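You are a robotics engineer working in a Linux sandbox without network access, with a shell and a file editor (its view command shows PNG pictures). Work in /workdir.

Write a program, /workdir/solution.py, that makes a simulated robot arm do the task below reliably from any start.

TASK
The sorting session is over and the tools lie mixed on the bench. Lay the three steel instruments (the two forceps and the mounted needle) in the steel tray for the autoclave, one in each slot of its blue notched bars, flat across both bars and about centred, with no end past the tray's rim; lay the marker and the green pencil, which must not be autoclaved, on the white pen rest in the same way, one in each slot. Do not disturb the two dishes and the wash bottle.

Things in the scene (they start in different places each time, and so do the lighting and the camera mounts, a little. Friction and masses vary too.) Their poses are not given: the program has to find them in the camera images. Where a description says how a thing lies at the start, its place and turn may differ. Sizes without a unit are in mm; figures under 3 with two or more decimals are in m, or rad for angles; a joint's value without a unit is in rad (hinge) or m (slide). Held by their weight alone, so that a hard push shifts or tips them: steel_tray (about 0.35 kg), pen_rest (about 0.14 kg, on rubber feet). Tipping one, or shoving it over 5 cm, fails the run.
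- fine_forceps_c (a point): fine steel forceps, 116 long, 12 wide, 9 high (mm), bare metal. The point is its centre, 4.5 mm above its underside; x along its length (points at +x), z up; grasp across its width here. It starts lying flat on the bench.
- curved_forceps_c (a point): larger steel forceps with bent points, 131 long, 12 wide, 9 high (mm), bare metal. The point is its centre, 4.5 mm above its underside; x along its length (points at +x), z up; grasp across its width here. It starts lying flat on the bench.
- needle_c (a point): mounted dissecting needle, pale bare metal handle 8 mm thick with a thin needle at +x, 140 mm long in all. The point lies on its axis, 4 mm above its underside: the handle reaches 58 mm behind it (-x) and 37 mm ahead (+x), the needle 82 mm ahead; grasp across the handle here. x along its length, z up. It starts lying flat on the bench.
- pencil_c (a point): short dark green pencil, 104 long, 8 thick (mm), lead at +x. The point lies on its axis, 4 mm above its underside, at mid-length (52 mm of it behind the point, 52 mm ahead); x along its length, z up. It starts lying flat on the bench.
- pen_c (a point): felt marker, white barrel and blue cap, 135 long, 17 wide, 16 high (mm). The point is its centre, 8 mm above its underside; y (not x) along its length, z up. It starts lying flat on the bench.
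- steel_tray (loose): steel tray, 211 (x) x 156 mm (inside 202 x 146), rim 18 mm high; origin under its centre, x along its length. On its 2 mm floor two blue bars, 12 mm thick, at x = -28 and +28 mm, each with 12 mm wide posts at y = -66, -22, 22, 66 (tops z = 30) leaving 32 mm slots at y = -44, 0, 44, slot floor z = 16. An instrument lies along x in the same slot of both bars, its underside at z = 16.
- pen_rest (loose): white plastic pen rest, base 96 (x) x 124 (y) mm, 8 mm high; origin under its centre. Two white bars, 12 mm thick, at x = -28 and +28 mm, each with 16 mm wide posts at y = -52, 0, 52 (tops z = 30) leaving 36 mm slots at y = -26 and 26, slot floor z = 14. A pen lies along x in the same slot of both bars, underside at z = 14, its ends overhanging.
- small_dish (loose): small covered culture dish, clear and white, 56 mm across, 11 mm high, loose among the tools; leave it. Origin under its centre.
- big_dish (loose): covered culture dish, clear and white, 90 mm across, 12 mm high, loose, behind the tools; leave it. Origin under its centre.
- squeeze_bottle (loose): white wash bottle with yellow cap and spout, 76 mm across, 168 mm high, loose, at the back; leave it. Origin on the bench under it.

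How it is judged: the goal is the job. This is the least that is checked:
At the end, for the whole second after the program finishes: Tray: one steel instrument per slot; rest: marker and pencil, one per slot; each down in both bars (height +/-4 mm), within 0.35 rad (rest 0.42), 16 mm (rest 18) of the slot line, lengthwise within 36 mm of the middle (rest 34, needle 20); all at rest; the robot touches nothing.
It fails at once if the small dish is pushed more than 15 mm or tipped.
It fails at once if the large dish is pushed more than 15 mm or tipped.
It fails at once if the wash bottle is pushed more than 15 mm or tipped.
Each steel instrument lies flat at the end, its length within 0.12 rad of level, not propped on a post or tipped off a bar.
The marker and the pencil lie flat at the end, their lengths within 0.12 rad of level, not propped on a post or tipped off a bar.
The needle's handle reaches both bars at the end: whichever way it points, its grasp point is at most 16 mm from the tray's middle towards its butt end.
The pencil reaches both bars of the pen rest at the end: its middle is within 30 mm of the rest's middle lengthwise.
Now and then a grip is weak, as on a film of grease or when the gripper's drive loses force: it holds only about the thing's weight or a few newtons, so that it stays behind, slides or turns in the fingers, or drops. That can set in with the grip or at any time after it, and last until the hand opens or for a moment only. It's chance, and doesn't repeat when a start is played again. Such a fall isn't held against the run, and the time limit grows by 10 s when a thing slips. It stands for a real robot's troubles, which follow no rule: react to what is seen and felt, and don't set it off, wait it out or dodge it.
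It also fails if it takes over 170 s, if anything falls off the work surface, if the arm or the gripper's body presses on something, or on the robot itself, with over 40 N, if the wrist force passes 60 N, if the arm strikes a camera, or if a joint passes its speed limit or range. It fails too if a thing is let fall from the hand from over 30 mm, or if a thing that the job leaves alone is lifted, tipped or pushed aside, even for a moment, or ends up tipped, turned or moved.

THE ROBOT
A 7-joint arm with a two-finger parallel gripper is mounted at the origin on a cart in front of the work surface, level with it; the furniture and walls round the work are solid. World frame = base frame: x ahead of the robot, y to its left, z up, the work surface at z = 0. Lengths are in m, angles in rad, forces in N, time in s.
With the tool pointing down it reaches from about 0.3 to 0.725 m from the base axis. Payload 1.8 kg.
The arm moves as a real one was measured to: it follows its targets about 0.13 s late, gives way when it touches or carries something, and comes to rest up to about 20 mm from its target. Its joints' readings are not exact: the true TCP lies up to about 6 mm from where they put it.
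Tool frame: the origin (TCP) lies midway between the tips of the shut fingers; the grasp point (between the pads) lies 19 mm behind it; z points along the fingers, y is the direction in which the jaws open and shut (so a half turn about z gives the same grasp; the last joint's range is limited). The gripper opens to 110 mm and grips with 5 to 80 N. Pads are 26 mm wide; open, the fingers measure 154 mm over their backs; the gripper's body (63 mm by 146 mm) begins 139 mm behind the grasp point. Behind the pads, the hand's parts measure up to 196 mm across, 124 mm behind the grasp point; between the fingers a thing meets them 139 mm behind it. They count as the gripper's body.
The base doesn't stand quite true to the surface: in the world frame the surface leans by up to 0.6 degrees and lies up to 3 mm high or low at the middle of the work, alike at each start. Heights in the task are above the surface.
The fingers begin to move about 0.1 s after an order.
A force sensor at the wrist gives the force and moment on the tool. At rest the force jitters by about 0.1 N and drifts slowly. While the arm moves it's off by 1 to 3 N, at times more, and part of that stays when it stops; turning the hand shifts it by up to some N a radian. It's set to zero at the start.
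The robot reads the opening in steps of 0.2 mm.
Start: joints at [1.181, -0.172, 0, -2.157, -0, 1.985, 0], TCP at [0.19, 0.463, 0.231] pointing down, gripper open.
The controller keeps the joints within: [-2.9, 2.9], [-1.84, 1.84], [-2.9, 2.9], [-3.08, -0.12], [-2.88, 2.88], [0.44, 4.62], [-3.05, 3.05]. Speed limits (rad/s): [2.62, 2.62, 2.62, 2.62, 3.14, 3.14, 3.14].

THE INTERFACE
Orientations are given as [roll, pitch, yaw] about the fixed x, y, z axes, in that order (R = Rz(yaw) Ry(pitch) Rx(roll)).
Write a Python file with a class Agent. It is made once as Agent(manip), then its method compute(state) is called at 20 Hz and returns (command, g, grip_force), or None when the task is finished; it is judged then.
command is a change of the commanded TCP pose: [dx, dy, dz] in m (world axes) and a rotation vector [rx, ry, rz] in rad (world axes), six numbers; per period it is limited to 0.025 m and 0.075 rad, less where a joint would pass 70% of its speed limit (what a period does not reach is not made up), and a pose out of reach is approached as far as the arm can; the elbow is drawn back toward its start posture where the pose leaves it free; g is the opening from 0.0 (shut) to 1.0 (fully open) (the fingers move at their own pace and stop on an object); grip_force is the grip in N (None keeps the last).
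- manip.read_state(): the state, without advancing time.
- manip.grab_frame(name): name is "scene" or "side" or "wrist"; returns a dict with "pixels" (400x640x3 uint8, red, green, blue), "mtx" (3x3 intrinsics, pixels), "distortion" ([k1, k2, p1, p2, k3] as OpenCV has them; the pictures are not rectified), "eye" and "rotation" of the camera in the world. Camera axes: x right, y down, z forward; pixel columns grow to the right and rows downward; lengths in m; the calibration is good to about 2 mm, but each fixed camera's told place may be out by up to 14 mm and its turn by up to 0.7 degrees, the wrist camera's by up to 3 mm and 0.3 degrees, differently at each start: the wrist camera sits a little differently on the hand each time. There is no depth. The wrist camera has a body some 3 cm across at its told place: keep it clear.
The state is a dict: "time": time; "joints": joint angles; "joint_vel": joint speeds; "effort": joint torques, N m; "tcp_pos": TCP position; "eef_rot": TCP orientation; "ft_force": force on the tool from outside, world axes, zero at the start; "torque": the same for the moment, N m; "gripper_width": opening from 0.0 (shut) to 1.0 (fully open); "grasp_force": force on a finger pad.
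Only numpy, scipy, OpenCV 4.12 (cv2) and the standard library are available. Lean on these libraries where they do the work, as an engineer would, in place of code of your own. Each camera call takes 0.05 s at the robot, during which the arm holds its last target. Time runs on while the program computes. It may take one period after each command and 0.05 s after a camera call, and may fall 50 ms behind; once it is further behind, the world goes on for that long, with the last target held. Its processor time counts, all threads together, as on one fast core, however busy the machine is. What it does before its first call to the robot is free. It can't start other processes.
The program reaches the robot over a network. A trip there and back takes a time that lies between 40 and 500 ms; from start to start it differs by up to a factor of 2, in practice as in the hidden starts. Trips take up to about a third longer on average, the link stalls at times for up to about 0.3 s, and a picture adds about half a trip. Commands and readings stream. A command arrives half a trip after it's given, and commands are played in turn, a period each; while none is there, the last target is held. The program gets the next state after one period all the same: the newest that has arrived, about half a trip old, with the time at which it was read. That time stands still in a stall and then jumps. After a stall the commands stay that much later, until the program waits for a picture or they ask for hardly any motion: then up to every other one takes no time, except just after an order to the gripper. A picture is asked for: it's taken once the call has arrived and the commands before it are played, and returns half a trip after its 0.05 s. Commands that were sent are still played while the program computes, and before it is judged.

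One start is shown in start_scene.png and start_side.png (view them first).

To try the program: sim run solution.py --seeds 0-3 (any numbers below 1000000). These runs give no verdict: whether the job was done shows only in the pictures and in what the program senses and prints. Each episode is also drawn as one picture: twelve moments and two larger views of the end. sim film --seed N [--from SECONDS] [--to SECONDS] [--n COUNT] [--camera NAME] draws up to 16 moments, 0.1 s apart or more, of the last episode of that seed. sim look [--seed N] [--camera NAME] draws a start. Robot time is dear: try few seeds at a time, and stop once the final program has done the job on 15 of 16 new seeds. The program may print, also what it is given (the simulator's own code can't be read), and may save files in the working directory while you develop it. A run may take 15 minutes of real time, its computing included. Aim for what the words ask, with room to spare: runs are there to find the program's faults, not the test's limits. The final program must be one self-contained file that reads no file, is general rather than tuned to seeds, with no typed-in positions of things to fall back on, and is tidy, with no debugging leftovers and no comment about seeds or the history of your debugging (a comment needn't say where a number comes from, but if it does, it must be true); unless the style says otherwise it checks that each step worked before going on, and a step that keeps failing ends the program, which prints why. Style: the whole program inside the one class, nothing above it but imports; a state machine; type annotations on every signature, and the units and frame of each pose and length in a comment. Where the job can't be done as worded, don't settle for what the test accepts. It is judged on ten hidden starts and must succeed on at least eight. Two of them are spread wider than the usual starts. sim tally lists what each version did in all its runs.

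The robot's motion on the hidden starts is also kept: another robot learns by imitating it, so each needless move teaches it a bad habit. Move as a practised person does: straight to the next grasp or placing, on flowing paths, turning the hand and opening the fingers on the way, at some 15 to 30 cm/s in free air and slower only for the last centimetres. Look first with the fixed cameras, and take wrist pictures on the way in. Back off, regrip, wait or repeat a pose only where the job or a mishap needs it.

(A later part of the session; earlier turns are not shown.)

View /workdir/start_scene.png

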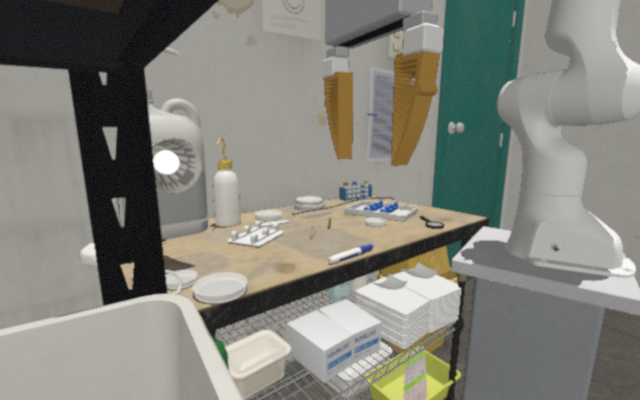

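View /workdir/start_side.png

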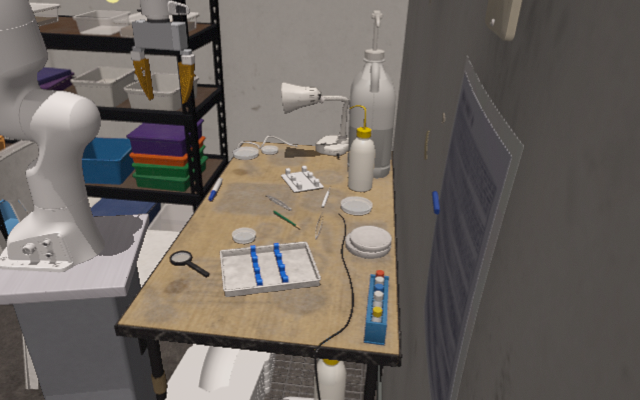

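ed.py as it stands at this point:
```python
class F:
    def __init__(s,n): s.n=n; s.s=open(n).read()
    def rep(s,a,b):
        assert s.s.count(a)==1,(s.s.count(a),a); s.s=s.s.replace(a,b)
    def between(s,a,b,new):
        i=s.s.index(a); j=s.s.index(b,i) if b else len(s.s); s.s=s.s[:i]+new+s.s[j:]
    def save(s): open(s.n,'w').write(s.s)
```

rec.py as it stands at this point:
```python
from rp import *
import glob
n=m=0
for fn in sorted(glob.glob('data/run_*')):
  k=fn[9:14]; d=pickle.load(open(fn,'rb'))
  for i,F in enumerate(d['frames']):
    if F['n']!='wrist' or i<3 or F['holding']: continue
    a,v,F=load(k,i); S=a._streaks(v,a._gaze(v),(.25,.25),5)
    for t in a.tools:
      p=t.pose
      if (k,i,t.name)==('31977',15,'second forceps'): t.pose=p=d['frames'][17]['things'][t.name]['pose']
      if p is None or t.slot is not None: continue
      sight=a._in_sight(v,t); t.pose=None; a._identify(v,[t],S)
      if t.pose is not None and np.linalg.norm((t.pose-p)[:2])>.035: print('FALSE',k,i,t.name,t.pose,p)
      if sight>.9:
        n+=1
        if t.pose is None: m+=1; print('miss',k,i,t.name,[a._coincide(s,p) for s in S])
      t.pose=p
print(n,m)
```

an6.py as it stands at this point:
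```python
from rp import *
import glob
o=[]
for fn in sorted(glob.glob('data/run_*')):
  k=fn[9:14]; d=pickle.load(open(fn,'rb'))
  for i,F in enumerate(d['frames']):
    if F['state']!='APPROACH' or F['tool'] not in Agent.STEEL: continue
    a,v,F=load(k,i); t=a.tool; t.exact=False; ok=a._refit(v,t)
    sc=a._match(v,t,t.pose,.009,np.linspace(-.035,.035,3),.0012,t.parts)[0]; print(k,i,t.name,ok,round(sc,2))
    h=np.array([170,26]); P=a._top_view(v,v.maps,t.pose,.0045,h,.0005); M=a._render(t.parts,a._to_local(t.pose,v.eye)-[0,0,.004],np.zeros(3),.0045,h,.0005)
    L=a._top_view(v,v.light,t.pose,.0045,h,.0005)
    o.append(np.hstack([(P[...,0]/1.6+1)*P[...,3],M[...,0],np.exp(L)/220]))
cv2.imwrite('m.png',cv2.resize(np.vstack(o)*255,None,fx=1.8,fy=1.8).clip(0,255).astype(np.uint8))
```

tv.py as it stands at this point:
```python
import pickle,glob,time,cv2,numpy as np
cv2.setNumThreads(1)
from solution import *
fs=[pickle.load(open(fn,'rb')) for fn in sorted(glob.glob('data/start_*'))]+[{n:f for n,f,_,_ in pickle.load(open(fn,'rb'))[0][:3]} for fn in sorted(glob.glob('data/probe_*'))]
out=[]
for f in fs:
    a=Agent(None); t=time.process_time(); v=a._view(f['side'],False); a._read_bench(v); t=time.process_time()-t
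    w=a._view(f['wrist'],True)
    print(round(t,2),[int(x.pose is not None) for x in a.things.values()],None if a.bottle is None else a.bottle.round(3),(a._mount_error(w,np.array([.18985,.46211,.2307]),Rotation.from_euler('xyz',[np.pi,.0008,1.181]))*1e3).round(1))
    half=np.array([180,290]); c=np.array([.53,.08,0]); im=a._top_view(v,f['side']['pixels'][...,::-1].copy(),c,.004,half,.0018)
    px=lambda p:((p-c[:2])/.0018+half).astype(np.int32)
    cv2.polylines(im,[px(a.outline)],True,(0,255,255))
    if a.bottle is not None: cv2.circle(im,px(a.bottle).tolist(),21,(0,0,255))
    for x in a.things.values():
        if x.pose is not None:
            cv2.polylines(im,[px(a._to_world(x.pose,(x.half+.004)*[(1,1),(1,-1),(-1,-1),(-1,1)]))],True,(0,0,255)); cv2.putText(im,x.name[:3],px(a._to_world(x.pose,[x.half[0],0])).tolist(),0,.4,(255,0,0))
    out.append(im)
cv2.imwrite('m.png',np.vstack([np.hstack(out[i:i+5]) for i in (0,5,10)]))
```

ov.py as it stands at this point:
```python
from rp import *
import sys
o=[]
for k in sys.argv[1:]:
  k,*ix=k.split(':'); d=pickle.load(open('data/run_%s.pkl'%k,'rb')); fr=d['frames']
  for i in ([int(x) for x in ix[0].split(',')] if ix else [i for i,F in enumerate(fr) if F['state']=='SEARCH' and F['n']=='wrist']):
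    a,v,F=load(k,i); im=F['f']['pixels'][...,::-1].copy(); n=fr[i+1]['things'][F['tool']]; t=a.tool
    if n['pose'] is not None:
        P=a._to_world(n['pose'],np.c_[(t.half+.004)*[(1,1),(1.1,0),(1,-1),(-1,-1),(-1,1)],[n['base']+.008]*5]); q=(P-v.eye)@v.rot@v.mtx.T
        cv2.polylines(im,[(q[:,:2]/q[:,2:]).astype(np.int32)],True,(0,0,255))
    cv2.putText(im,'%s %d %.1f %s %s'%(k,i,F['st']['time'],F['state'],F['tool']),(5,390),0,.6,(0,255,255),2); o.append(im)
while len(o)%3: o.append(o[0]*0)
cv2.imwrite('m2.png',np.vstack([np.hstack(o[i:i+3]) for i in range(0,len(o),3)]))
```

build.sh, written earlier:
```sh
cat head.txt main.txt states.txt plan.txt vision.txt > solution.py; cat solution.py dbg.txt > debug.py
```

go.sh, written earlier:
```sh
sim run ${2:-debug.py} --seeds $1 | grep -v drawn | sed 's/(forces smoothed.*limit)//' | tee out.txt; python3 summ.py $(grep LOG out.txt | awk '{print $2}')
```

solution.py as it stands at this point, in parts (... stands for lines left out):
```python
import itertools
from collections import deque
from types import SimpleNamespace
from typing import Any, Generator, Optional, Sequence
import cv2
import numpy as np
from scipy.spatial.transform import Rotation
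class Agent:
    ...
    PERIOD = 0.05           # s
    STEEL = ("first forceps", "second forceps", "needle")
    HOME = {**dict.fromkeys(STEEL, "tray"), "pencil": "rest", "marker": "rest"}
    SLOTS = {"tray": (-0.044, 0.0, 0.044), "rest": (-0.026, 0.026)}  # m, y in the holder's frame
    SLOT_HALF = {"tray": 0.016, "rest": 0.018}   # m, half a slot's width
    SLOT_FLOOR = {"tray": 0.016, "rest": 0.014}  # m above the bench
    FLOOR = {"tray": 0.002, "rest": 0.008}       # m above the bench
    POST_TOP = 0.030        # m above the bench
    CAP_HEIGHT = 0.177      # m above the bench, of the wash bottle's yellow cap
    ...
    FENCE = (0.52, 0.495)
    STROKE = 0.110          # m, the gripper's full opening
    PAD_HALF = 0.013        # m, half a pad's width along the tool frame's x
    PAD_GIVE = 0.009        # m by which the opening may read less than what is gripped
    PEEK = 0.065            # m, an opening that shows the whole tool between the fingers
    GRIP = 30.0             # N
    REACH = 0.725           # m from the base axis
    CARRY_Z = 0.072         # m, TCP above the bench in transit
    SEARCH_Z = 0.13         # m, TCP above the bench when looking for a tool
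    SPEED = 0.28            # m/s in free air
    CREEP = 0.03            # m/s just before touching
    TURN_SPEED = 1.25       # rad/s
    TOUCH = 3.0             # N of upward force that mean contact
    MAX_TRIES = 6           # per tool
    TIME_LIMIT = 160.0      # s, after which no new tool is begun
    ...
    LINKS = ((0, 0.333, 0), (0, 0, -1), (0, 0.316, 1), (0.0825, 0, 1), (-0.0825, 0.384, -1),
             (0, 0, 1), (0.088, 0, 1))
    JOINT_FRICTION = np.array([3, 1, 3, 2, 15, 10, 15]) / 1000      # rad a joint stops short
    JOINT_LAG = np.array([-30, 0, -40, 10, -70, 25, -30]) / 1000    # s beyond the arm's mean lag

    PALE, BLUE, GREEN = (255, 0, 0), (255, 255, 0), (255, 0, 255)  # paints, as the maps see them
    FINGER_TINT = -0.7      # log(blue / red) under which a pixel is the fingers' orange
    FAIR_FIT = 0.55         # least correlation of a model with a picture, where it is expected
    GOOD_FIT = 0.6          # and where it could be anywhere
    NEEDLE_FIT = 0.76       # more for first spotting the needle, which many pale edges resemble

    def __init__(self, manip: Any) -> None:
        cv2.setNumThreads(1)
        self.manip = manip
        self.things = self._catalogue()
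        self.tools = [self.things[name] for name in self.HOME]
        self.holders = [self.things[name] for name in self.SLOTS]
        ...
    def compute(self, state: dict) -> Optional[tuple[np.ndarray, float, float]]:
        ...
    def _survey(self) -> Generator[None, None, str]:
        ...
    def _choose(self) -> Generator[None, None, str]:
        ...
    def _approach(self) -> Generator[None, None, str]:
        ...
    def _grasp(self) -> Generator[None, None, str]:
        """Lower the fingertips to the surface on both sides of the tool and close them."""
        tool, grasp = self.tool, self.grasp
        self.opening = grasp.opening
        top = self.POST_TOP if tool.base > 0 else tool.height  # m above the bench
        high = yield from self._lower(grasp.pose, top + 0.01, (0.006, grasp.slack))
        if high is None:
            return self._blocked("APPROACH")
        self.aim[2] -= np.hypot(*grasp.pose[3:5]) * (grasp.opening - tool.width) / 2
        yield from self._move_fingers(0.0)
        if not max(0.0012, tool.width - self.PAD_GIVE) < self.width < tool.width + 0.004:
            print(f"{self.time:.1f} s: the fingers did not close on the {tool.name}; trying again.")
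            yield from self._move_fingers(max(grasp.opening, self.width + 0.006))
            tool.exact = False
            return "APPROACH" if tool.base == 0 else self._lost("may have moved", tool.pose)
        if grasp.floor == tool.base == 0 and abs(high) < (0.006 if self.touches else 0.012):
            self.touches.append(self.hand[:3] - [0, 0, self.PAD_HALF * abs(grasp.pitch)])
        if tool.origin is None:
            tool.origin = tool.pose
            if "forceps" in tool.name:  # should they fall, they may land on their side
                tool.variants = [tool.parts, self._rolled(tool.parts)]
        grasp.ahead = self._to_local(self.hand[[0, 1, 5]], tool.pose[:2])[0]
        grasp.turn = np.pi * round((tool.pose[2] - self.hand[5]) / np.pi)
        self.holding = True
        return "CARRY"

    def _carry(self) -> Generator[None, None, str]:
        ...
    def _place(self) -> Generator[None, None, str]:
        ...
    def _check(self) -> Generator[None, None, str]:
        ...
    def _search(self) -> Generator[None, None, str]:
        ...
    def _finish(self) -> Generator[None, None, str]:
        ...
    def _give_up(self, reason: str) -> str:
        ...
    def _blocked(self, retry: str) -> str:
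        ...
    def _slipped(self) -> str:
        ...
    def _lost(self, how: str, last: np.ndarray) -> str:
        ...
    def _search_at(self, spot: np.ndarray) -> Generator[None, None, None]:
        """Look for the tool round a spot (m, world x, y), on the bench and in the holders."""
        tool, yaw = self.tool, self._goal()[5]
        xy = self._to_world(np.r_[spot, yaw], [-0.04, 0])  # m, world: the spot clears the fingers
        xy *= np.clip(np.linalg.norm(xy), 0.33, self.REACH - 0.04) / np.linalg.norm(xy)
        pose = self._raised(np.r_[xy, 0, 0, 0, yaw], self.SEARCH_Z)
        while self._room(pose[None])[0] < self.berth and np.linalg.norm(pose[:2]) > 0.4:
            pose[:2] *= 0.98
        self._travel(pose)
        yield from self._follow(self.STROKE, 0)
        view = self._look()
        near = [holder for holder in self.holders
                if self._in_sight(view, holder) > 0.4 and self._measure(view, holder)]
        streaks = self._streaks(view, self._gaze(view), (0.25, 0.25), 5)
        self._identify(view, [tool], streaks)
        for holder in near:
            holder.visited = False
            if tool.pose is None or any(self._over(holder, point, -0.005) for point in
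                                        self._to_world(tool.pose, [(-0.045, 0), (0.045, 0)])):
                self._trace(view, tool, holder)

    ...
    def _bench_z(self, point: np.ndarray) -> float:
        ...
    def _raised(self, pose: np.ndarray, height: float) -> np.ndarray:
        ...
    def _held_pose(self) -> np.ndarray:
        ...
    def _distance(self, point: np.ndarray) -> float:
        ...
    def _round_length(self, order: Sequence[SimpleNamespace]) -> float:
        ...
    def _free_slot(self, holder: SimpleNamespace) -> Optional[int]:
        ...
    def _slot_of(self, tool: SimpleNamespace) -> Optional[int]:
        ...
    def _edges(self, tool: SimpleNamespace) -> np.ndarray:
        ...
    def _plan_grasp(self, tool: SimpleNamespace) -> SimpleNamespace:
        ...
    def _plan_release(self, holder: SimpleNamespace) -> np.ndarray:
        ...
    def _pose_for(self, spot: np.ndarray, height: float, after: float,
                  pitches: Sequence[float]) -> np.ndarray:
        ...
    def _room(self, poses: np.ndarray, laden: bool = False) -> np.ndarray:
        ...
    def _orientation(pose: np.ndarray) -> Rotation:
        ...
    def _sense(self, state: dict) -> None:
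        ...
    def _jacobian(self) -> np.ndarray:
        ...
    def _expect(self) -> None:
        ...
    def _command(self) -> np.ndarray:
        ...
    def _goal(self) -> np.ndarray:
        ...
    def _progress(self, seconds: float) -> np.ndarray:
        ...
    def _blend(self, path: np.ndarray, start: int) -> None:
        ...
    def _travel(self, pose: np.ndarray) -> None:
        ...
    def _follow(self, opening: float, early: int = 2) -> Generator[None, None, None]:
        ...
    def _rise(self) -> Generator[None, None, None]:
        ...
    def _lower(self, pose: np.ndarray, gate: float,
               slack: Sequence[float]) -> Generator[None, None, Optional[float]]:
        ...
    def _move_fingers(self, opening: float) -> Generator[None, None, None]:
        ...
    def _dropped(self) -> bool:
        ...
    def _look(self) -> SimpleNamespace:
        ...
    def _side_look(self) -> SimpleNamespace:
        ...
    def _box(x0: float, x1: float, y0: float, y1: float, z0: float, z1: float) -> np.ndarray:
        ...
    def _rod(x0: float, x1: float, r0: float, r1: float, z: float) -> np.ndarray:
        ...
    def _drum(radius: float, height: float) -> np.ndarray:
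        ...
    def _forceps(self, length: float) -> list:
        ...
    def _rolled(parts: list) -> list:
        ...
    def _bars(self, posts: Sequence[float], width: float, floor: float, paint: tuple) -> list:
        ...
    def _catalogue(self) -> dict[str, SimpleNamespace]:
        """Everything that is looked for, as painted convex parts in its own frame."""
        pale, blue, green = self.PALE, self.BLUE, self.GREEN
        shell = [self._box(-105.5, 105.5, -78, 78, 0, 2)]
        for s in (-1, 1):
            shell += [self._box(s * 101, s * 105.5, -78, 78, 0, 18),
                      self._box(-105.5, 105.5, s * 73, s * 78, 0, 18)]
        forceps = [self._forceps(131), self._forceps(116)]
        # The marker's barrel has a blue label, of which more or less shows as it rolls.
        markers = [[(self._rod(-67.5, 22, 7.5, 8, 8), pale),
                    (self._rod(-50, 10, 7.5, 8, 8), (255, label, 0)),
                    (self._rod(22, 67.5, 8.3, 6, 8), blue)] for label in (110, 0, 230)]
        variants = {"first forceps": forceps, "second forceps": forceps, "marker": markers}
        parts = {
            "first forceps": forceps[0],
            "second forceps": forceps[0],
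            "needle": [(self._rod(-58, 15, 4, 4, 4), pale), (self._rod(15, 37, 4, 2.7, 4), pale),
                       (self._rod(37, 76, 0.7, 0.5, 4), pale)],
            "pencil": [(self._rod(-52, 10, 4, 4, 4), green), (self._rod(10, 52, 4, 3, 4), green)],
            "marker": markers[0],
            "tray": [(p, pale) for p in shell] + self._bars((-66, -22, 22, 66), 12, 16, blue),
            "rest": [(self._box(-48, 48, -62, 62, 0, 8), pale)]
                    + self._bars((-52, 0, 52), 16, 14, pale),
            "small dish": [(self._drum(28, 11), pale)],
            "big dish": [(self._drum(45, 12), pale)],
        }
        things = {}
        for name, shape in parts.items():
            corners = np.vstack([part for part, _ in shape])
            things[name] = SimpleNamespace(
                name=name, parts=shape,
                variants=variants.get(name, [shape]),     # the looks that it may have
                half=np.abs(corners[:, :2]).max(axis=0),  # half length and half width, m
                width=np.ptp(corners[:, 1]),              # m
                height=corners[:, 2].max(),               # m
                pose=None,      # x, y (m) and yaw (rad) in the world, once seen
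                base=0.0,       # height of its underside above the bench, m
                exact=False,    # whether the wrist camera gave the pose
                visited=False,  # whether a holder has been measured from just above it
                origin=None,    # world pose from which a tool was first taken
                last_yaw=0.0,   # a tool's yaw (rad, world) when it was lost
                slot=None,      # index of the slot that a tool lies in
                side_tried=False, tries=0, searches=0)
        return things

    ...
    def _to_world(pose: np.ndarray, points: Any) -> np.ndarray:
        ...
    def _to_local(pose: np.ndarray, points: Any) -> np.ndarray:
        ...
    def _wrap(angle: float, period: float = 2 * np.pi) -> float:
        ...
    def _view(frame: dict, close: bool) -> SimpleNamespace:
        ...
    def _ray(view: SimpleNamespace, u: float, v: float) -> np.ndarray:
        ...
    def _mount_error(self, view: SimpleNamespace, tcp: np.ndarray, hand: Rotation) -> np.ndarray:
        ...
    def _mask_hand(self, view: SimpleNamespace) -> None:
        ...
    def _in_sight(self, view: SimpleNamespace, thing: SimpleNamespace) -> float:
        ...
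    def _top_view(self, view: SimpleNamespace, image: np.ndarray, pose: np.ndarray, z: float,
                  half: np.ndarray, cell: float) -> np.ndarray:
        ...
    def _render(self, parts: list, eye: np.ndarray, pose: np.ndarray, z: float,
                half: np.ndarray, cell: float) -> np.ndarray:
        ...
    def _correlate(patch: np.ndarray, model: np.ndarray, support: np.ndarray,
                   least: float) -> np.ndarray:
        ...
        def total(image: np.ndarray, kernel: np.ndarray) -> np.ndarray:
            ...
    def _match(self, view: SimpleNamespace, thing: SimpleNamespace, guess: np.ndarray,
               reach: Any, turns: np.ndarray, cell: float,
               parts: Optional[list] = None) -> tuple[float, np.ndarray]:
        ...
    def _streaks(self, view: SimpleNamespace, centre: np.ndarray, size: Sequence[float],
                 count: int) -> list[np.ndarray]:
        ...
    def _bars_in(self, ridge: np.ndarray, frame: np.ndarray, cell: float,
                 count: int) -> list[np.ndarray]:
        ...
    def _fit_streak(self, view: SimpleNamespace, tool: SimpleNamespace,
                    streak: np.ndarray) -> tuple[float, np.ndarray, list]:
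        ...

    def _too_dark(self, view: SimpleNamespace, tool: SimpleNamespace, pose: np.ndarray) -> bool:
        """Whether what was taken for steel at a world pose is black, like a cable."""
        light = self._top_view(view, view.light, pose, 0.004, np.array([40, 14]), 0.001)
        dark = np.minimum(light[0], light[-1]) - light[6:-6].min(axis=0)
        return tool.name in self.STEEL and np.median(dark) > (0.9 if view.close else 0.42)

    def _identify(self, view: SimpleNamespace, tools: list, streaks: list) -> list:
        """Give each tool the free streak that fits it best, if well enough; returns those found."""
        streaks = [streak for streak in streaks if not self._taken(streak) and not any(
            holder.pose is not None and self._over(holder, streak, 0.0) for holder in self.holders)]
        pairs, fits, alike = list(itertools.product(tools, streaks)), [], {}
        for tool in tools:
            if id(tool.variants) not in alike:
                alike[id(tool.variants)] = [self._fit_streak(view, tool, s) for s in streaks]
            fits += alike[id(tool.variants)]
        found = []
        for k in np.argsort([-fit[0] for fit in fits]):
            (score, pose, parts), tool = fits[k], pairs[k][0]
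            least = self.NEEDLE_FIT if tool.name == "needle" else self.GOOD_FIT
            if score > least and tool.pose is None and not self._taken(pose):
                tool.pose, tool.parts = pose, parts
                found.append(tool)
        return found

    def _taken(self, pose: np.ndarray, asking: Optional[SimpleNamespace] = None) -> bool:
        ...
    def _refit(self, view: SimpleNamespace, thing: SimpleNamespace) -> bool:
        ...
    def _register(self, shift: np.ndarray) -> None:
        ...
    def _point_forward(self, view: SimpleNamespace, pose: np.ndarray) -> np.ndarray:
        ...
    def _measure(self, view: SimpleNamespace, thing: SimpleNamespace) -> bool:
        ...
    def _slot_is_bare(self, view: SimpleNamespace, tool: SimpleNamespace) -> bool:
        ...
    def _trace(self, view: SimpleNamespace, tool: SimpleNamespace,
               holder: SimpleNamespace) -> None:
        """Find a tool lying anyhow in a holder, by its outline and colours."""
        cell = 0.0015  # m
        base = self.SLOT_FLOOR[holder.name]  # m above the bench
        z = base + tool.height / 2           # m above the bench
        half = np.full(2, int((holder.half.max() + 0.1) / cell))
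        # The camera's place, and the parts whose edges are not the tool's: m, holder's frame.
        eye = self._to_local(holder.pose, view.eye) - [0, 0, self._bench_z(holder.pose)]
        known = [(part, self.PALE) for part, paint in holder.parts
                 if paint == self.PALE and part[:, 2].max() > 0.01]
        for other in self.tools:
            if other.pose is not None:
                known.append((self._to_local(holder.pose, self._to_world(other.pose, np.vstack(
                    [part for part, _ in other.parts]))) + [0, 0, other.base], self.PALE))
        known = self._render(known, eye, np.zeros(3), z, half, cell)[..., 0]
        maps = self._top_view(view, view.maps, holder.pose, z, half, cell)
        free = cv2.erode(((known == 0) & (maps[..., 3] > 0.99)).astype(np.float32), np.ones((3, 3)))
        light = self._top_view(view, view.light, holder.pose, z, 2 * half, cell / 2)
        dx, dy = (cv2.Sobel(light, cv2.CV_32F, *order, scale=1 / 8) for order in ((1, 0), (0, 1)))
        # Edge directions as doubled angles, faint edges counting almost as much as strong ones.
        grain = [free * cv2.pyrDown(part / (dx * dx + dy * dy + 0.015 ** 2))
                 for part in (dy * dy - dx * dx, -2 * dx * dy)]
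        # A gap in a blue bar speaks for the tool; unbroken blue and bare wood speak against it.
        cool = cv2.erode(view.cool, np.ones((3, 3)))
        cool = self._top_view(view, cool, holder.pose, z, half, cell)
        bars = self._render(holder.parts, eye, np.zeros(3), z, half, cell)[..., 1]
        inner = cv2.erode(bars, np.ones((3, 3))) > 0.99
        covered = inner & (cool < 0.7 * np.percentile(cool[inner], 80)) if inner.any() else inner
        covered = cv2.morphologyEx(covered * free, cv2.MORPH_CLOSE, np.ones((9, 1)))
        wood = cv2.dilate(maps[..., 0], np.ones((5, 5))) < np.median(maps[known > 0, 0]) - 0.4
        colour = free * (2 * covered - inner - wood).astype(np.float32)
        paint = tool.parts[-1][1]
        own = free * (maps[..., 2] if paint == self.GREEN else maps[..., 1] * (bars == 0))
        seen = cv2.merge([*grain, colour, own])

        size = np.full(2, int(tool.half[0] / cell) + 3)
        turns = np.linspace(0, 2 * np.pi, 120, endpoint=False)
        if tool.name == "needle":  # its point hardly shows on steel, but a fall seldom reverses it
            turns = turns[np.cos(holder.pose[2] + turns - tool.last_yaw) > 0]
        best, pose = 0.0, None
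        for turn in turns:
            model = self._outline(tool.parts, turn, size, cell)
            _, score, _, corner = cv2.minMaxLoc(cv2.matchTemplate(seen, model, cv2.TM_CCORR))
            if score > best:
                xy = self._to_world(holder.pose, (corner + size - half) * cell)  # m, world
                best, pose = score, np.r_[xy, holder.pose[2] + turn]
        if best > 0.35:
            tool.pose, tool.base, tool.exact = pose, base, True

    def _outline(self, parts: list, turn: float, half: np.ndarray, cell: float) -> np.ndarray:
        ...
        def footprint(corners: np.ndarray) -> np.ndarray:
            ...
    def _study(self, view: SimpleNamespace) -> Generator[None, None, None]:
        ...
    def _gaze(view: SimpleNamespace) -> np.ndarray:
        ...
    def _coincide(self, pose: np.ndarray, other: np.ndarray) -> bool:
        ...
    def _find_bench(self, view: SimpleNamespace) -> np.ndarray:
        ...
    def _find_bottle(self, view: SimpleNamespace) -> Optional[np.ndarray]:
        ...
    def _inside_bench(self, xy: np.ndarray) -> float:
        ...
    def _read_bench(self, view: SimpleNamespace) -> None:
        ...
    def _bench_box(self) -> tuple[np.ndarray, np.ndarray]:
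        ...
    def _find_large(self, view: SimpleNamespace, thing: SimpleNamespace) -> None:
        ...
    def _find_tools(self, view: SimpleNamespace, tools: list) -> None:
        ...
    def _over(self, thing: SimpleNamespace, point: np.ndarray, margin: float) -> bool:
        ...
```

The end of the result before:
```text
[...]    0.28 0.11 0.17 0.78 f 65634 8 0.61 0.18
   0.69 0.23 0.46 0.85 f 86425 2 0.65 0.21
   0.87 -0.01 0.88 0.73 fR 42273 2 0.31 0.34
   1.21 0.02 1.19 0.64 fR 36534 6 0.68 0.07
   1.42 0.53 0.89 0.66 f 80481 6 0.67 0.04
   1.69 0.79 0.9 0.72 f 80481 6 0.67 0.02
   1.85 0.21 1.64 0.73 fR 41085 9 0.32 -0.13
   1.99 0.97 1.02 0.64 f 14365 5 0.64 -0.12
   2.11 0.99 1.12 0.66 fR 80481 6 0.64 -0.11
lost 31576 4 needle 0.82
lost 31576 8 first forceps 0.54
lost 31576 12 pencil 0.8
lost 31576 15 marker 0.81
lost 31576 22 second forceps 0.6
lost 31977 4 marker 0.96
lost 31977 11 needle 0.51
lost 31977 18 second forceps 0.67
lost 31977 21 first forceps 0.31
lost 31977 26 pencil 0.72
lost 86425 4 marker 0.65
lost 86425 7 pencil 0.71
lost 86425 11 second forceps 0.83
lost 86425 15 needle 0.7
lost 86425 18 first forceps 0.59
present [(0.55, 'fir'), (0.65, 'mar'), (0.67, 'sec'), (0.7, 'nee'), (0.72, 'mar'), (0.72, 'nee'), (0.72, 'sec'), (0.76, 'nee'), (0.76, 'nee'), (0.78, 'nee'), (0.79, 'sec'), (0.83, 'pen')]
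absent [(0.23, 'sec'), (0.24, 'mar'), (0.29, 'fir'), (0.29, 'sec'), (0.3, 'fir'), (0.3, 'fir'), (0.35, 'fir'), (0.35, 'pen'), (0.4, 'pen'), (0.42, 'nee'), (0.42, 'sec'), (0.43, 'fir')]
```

```bash
cd /workdir; python3 - <<'E'
from ed import F
f=F('vision.txt')
f.between("        light = self._top_view(view, view.light, pose, 0.004","    def _identify",'''        light, maps = (self._top_view(view, image, pose, 0.004, np.array([40, 14]), 0.001)
                       for image in (view.light, view.maps))
        valid = maps[6:-6, :, 3].min(axis=0) > 0.99
        if tool.name not in self.STEEL or not valid.any():
            return False
        own = np.take_along_axis(light[6:-6], maps[6:-6, :, 0].argmax(axis=0)[None], 0)[0]
        below_wood = max(0.0, np.median((np.minimum(light[0], light[-1]) - own)[valid]))
        below_scene = np.percentile(view.light[::8, ::8], 85) - np.median(own[valid])
        return below_wood + below_scene > (1.4 if view.close else 0.7)

''')
f.rep('''            least = self.NEEDLE_FIT if tool.name == "needle" else self.GOOD_FIT
''','''            rod = tool.name == "needle" or parts is tool.on_side
            least = self.ROD_FIT if rod else self.GOOD_FIT
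''')
f.rep("                last_yaw=0.0, ","                on_side=None,   # the parts of forceps that lie on their side\n                last_yaw=0.0, ")
f.rep("best > 0.35","best > self.TRACE_FIT"); f.rep("self._outline(tool.parts,","self._outline(tool.variants[0],")
f.save()
f=F('main.txt'); f.rep("    NEEDLE_FIT = 0.76       # more for first spotting the needle, which many pale edges resemble\n","    ROD_FIT = 0.76          # more for spotting a plain steel rod, which many pale edges resemble\n    TRACE_FIT = 0.48        # least score of a tool's outline in a holder\n"); f.save()
f=F('states.txt')
f.rep("                tool.variants = [tool.parts, self._rolled(tool.parts)]","                tool.on_side = self._rolled(tool.parts)\n                tool.variants = [tool.parts, tool.on_side]")
f.between("            if tool.pose is None or any(self._over","                self._trace",'''            if tool.pose is None or self._over(holder, spot, 0.0) or any(
                    self._over(holder, end, -0.005)
                    for end in self._to_world(tool.pose, [(-0.045, 0), (0.045, 0)])):
''')
f.save()
E
sh build.sh; python3 rec.py; python3 an6.py | grep False; python3 tv.py | cut -c1-34 | tr '\n' ' '; sh go.sh 13-14 drop.py; python3 ov.py $(grep LOG out.txt | awk '{print $2}')
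```

View /workdir/m.png

View /workdir/m2.png

```text
FALSE 42273 4 first forceps [ 0.65301109 -0.07508973  1.35753714] [0.48218444 0.12978775 5.88111186]
miss 79932 8 first forceps [np.False_, np.False_, np.False_, np.False_, np.False_]
FALSE 80481 6 first forceps [0.67142438 0.039301   1.46079633] [0.5191021  0.23934863 3.37961816]
79 1
31977 14 second forceps False 0.42
80481 8 first forceps False 0.41
1.24 [1, 1, 1, 1, 1, 1, 1, 1, 1] [ 1.34 [1, 1, 1, 1, 1, 1, 1, 1, 1] [ 1.17 [1, 1, 1, 1, 1, 1, 1, 1, 1] [ 1.33 [1, 1, 1, 1, 1, 1, 1, 1, 1] [ 1.49 [1, 1, 1, 1, 1, 1, 1, 1, 1] [ 1.49 [1, 1, 1, 1, 1, 1, 1, 1, 1] [ 1.39 [1, 1, 1, 1, 1, 1, 1, 1, 1] [ 1.71 [1, 1, 1, 1, 1, 1, 1, 1, 1] [ 1.56 [1, 1, 1, 1, 1, 1, 1, 1, 1] [ 1.59 [1, 0, 1, 1, 1, 1, 1, 1, 1] [ 1.47 [1, 0, 1, 1, 1, 1, 1, 1, 1] [ 1.64 [1, 1, 1, 1, 1, 1, 1, 1, 1] [ 1.43 [1, 1, 1, 1, 1, 1, 1, 1, 1] [ 1.37 [1, 0, 1, 1, 1, 1, 1, 1, 1] [ 1.51 [1, 1, 1, 1, 1, 1, 1, 1, 1] [ seed 13: ran (80.91 s, 7.72 s of it while the program computed)
  peaks : {'wrist_N': 12.63, 'joint_speed': 0.55}
  printed:
      [harness drop] pencil 0.14
    7.2 s: the pencil slipped out; looking for it.
      [harness drop] marker 0.03
    25.0 s: the marker slipped out; looking for it.
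      [harness drop] second forceps 0.012
    46.6 s: the second forceps slipped out; looking for it.
    47.5 s: the second forceps lies well in a slot.
    53.2 s: the needle stayed behind; taking it again.
      [harness drop] needle 0.14
    58.1 s: the needle slipped out; looking for it.
      [harness drop] first forceps 0.05
    71.3 s: the first forceps slipped out; looking for it.
    All five tools lie in their slots.
    LOG 90108
seed 14: ran (69.39 s, 8.91 s of it while the program computed)
  peaks : {'wrist_N': 11.45, 'joint_speed': 0.5}
  printed:
      [harness drop] needle 0.03
    8.2 s: the needle slipped out; looking for it.
    9.1 s: the needle lies well in a slot.
      [harness drop] first forceps 0.05
    14.9 s: the first forceps slipped out; looking for it.
      [harness drop] marker 0.003
    30.0 s: the marker slipped out; looking for it.
      [harness drop] pencil 0.05
    43.0 s: the pencil slipped out; looking for it.
      [harness drop] second forceps 0.003
    65.2 s: the second forceps slipped out; looking for it.
    66.2 s: the second forceps lies well in a slot.
    All five tools lie in their slots.
    LOG 56891
2 run
== 90108
pen:0.98 sec:0.90 res:0.96 res:0.93 pen:0.98 res:0.94 mar:0.97 res:0.91 mar:0.83 mar:0.80 res:0.89 res:0.88 sec:0.84 nee:0.95 tra:0.97 tra:0.97 nee:0.95 fir:0.94 nee:0.95 tra:0.97 tra:0.97 nee:0.99 tra:0.97 fir:0.86 tra:0.96 fir:0.93 tra:0.95 tra:0.95
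2.7[-2.3 0.7] 0.3[ 1.1 -0.6] 0.9[ 0.6 -0. ] -0.0[0.3 0.3] 39.5[4.3 7.7] -1.5[ 1.6 -0. ] 2.0[-0.3 2.1] -0.4[ 0.7 -0.9] 0.6[-0.1 -4.2] 0.2[-3.2 -0.4] 46.3[-1. -3.5] -0.1[1.9 1.1] -0.2[0.2 1.2] 55.0[-1.6 -3.9] -0.2[-1.8 0.8] 0.1[ 2.5 -1.8] -0.3[-0.1 -0.7] 38.9[ 7.9 -9.3] -0.1[0.1 2. ] 3.0[-2.2 -3. ]
== 56891
nee:0.94 pen:0.97 sec:0.86 tra:0.95 fir:0.94 tra:0.94 fir:0.86 tra:0.94 tra:0.93 tra:0.94 tra:0.95 mar:0.96 res:0.95 res:0.80 res:0.96 pen:0.96 sma:0.96 res:0.87 res:0.88 tra:0.92 res:0.89 res:0.88 sec:0.79 tra:0.94 tra:0.94 tra:0.94
3.1[-2.4 -3.5] 51.2[-0.1 5.6] -0.9[0.8 2. ] 51.3[-6.4 -3.6] 12.7[ 0.4 -1.8] -1.2[ 0.7 -4.3] -0.4[-0.6 1.1] 27.7[ 0.1 -0.4] lean=0.10 4.6[-0.6 -2.1] lean=0.25 -3.1[ 1.9 -0.8] -0.3[-2.9 2.8] 39.3[-3.2 -1.4] lean=0.20 0.4[-4.7 -0.4] -5.0[ 1.2 -3.5] lean=0.15 -0.4[-1.6 2.9] 34.1[ 4.6 -1.1]
```

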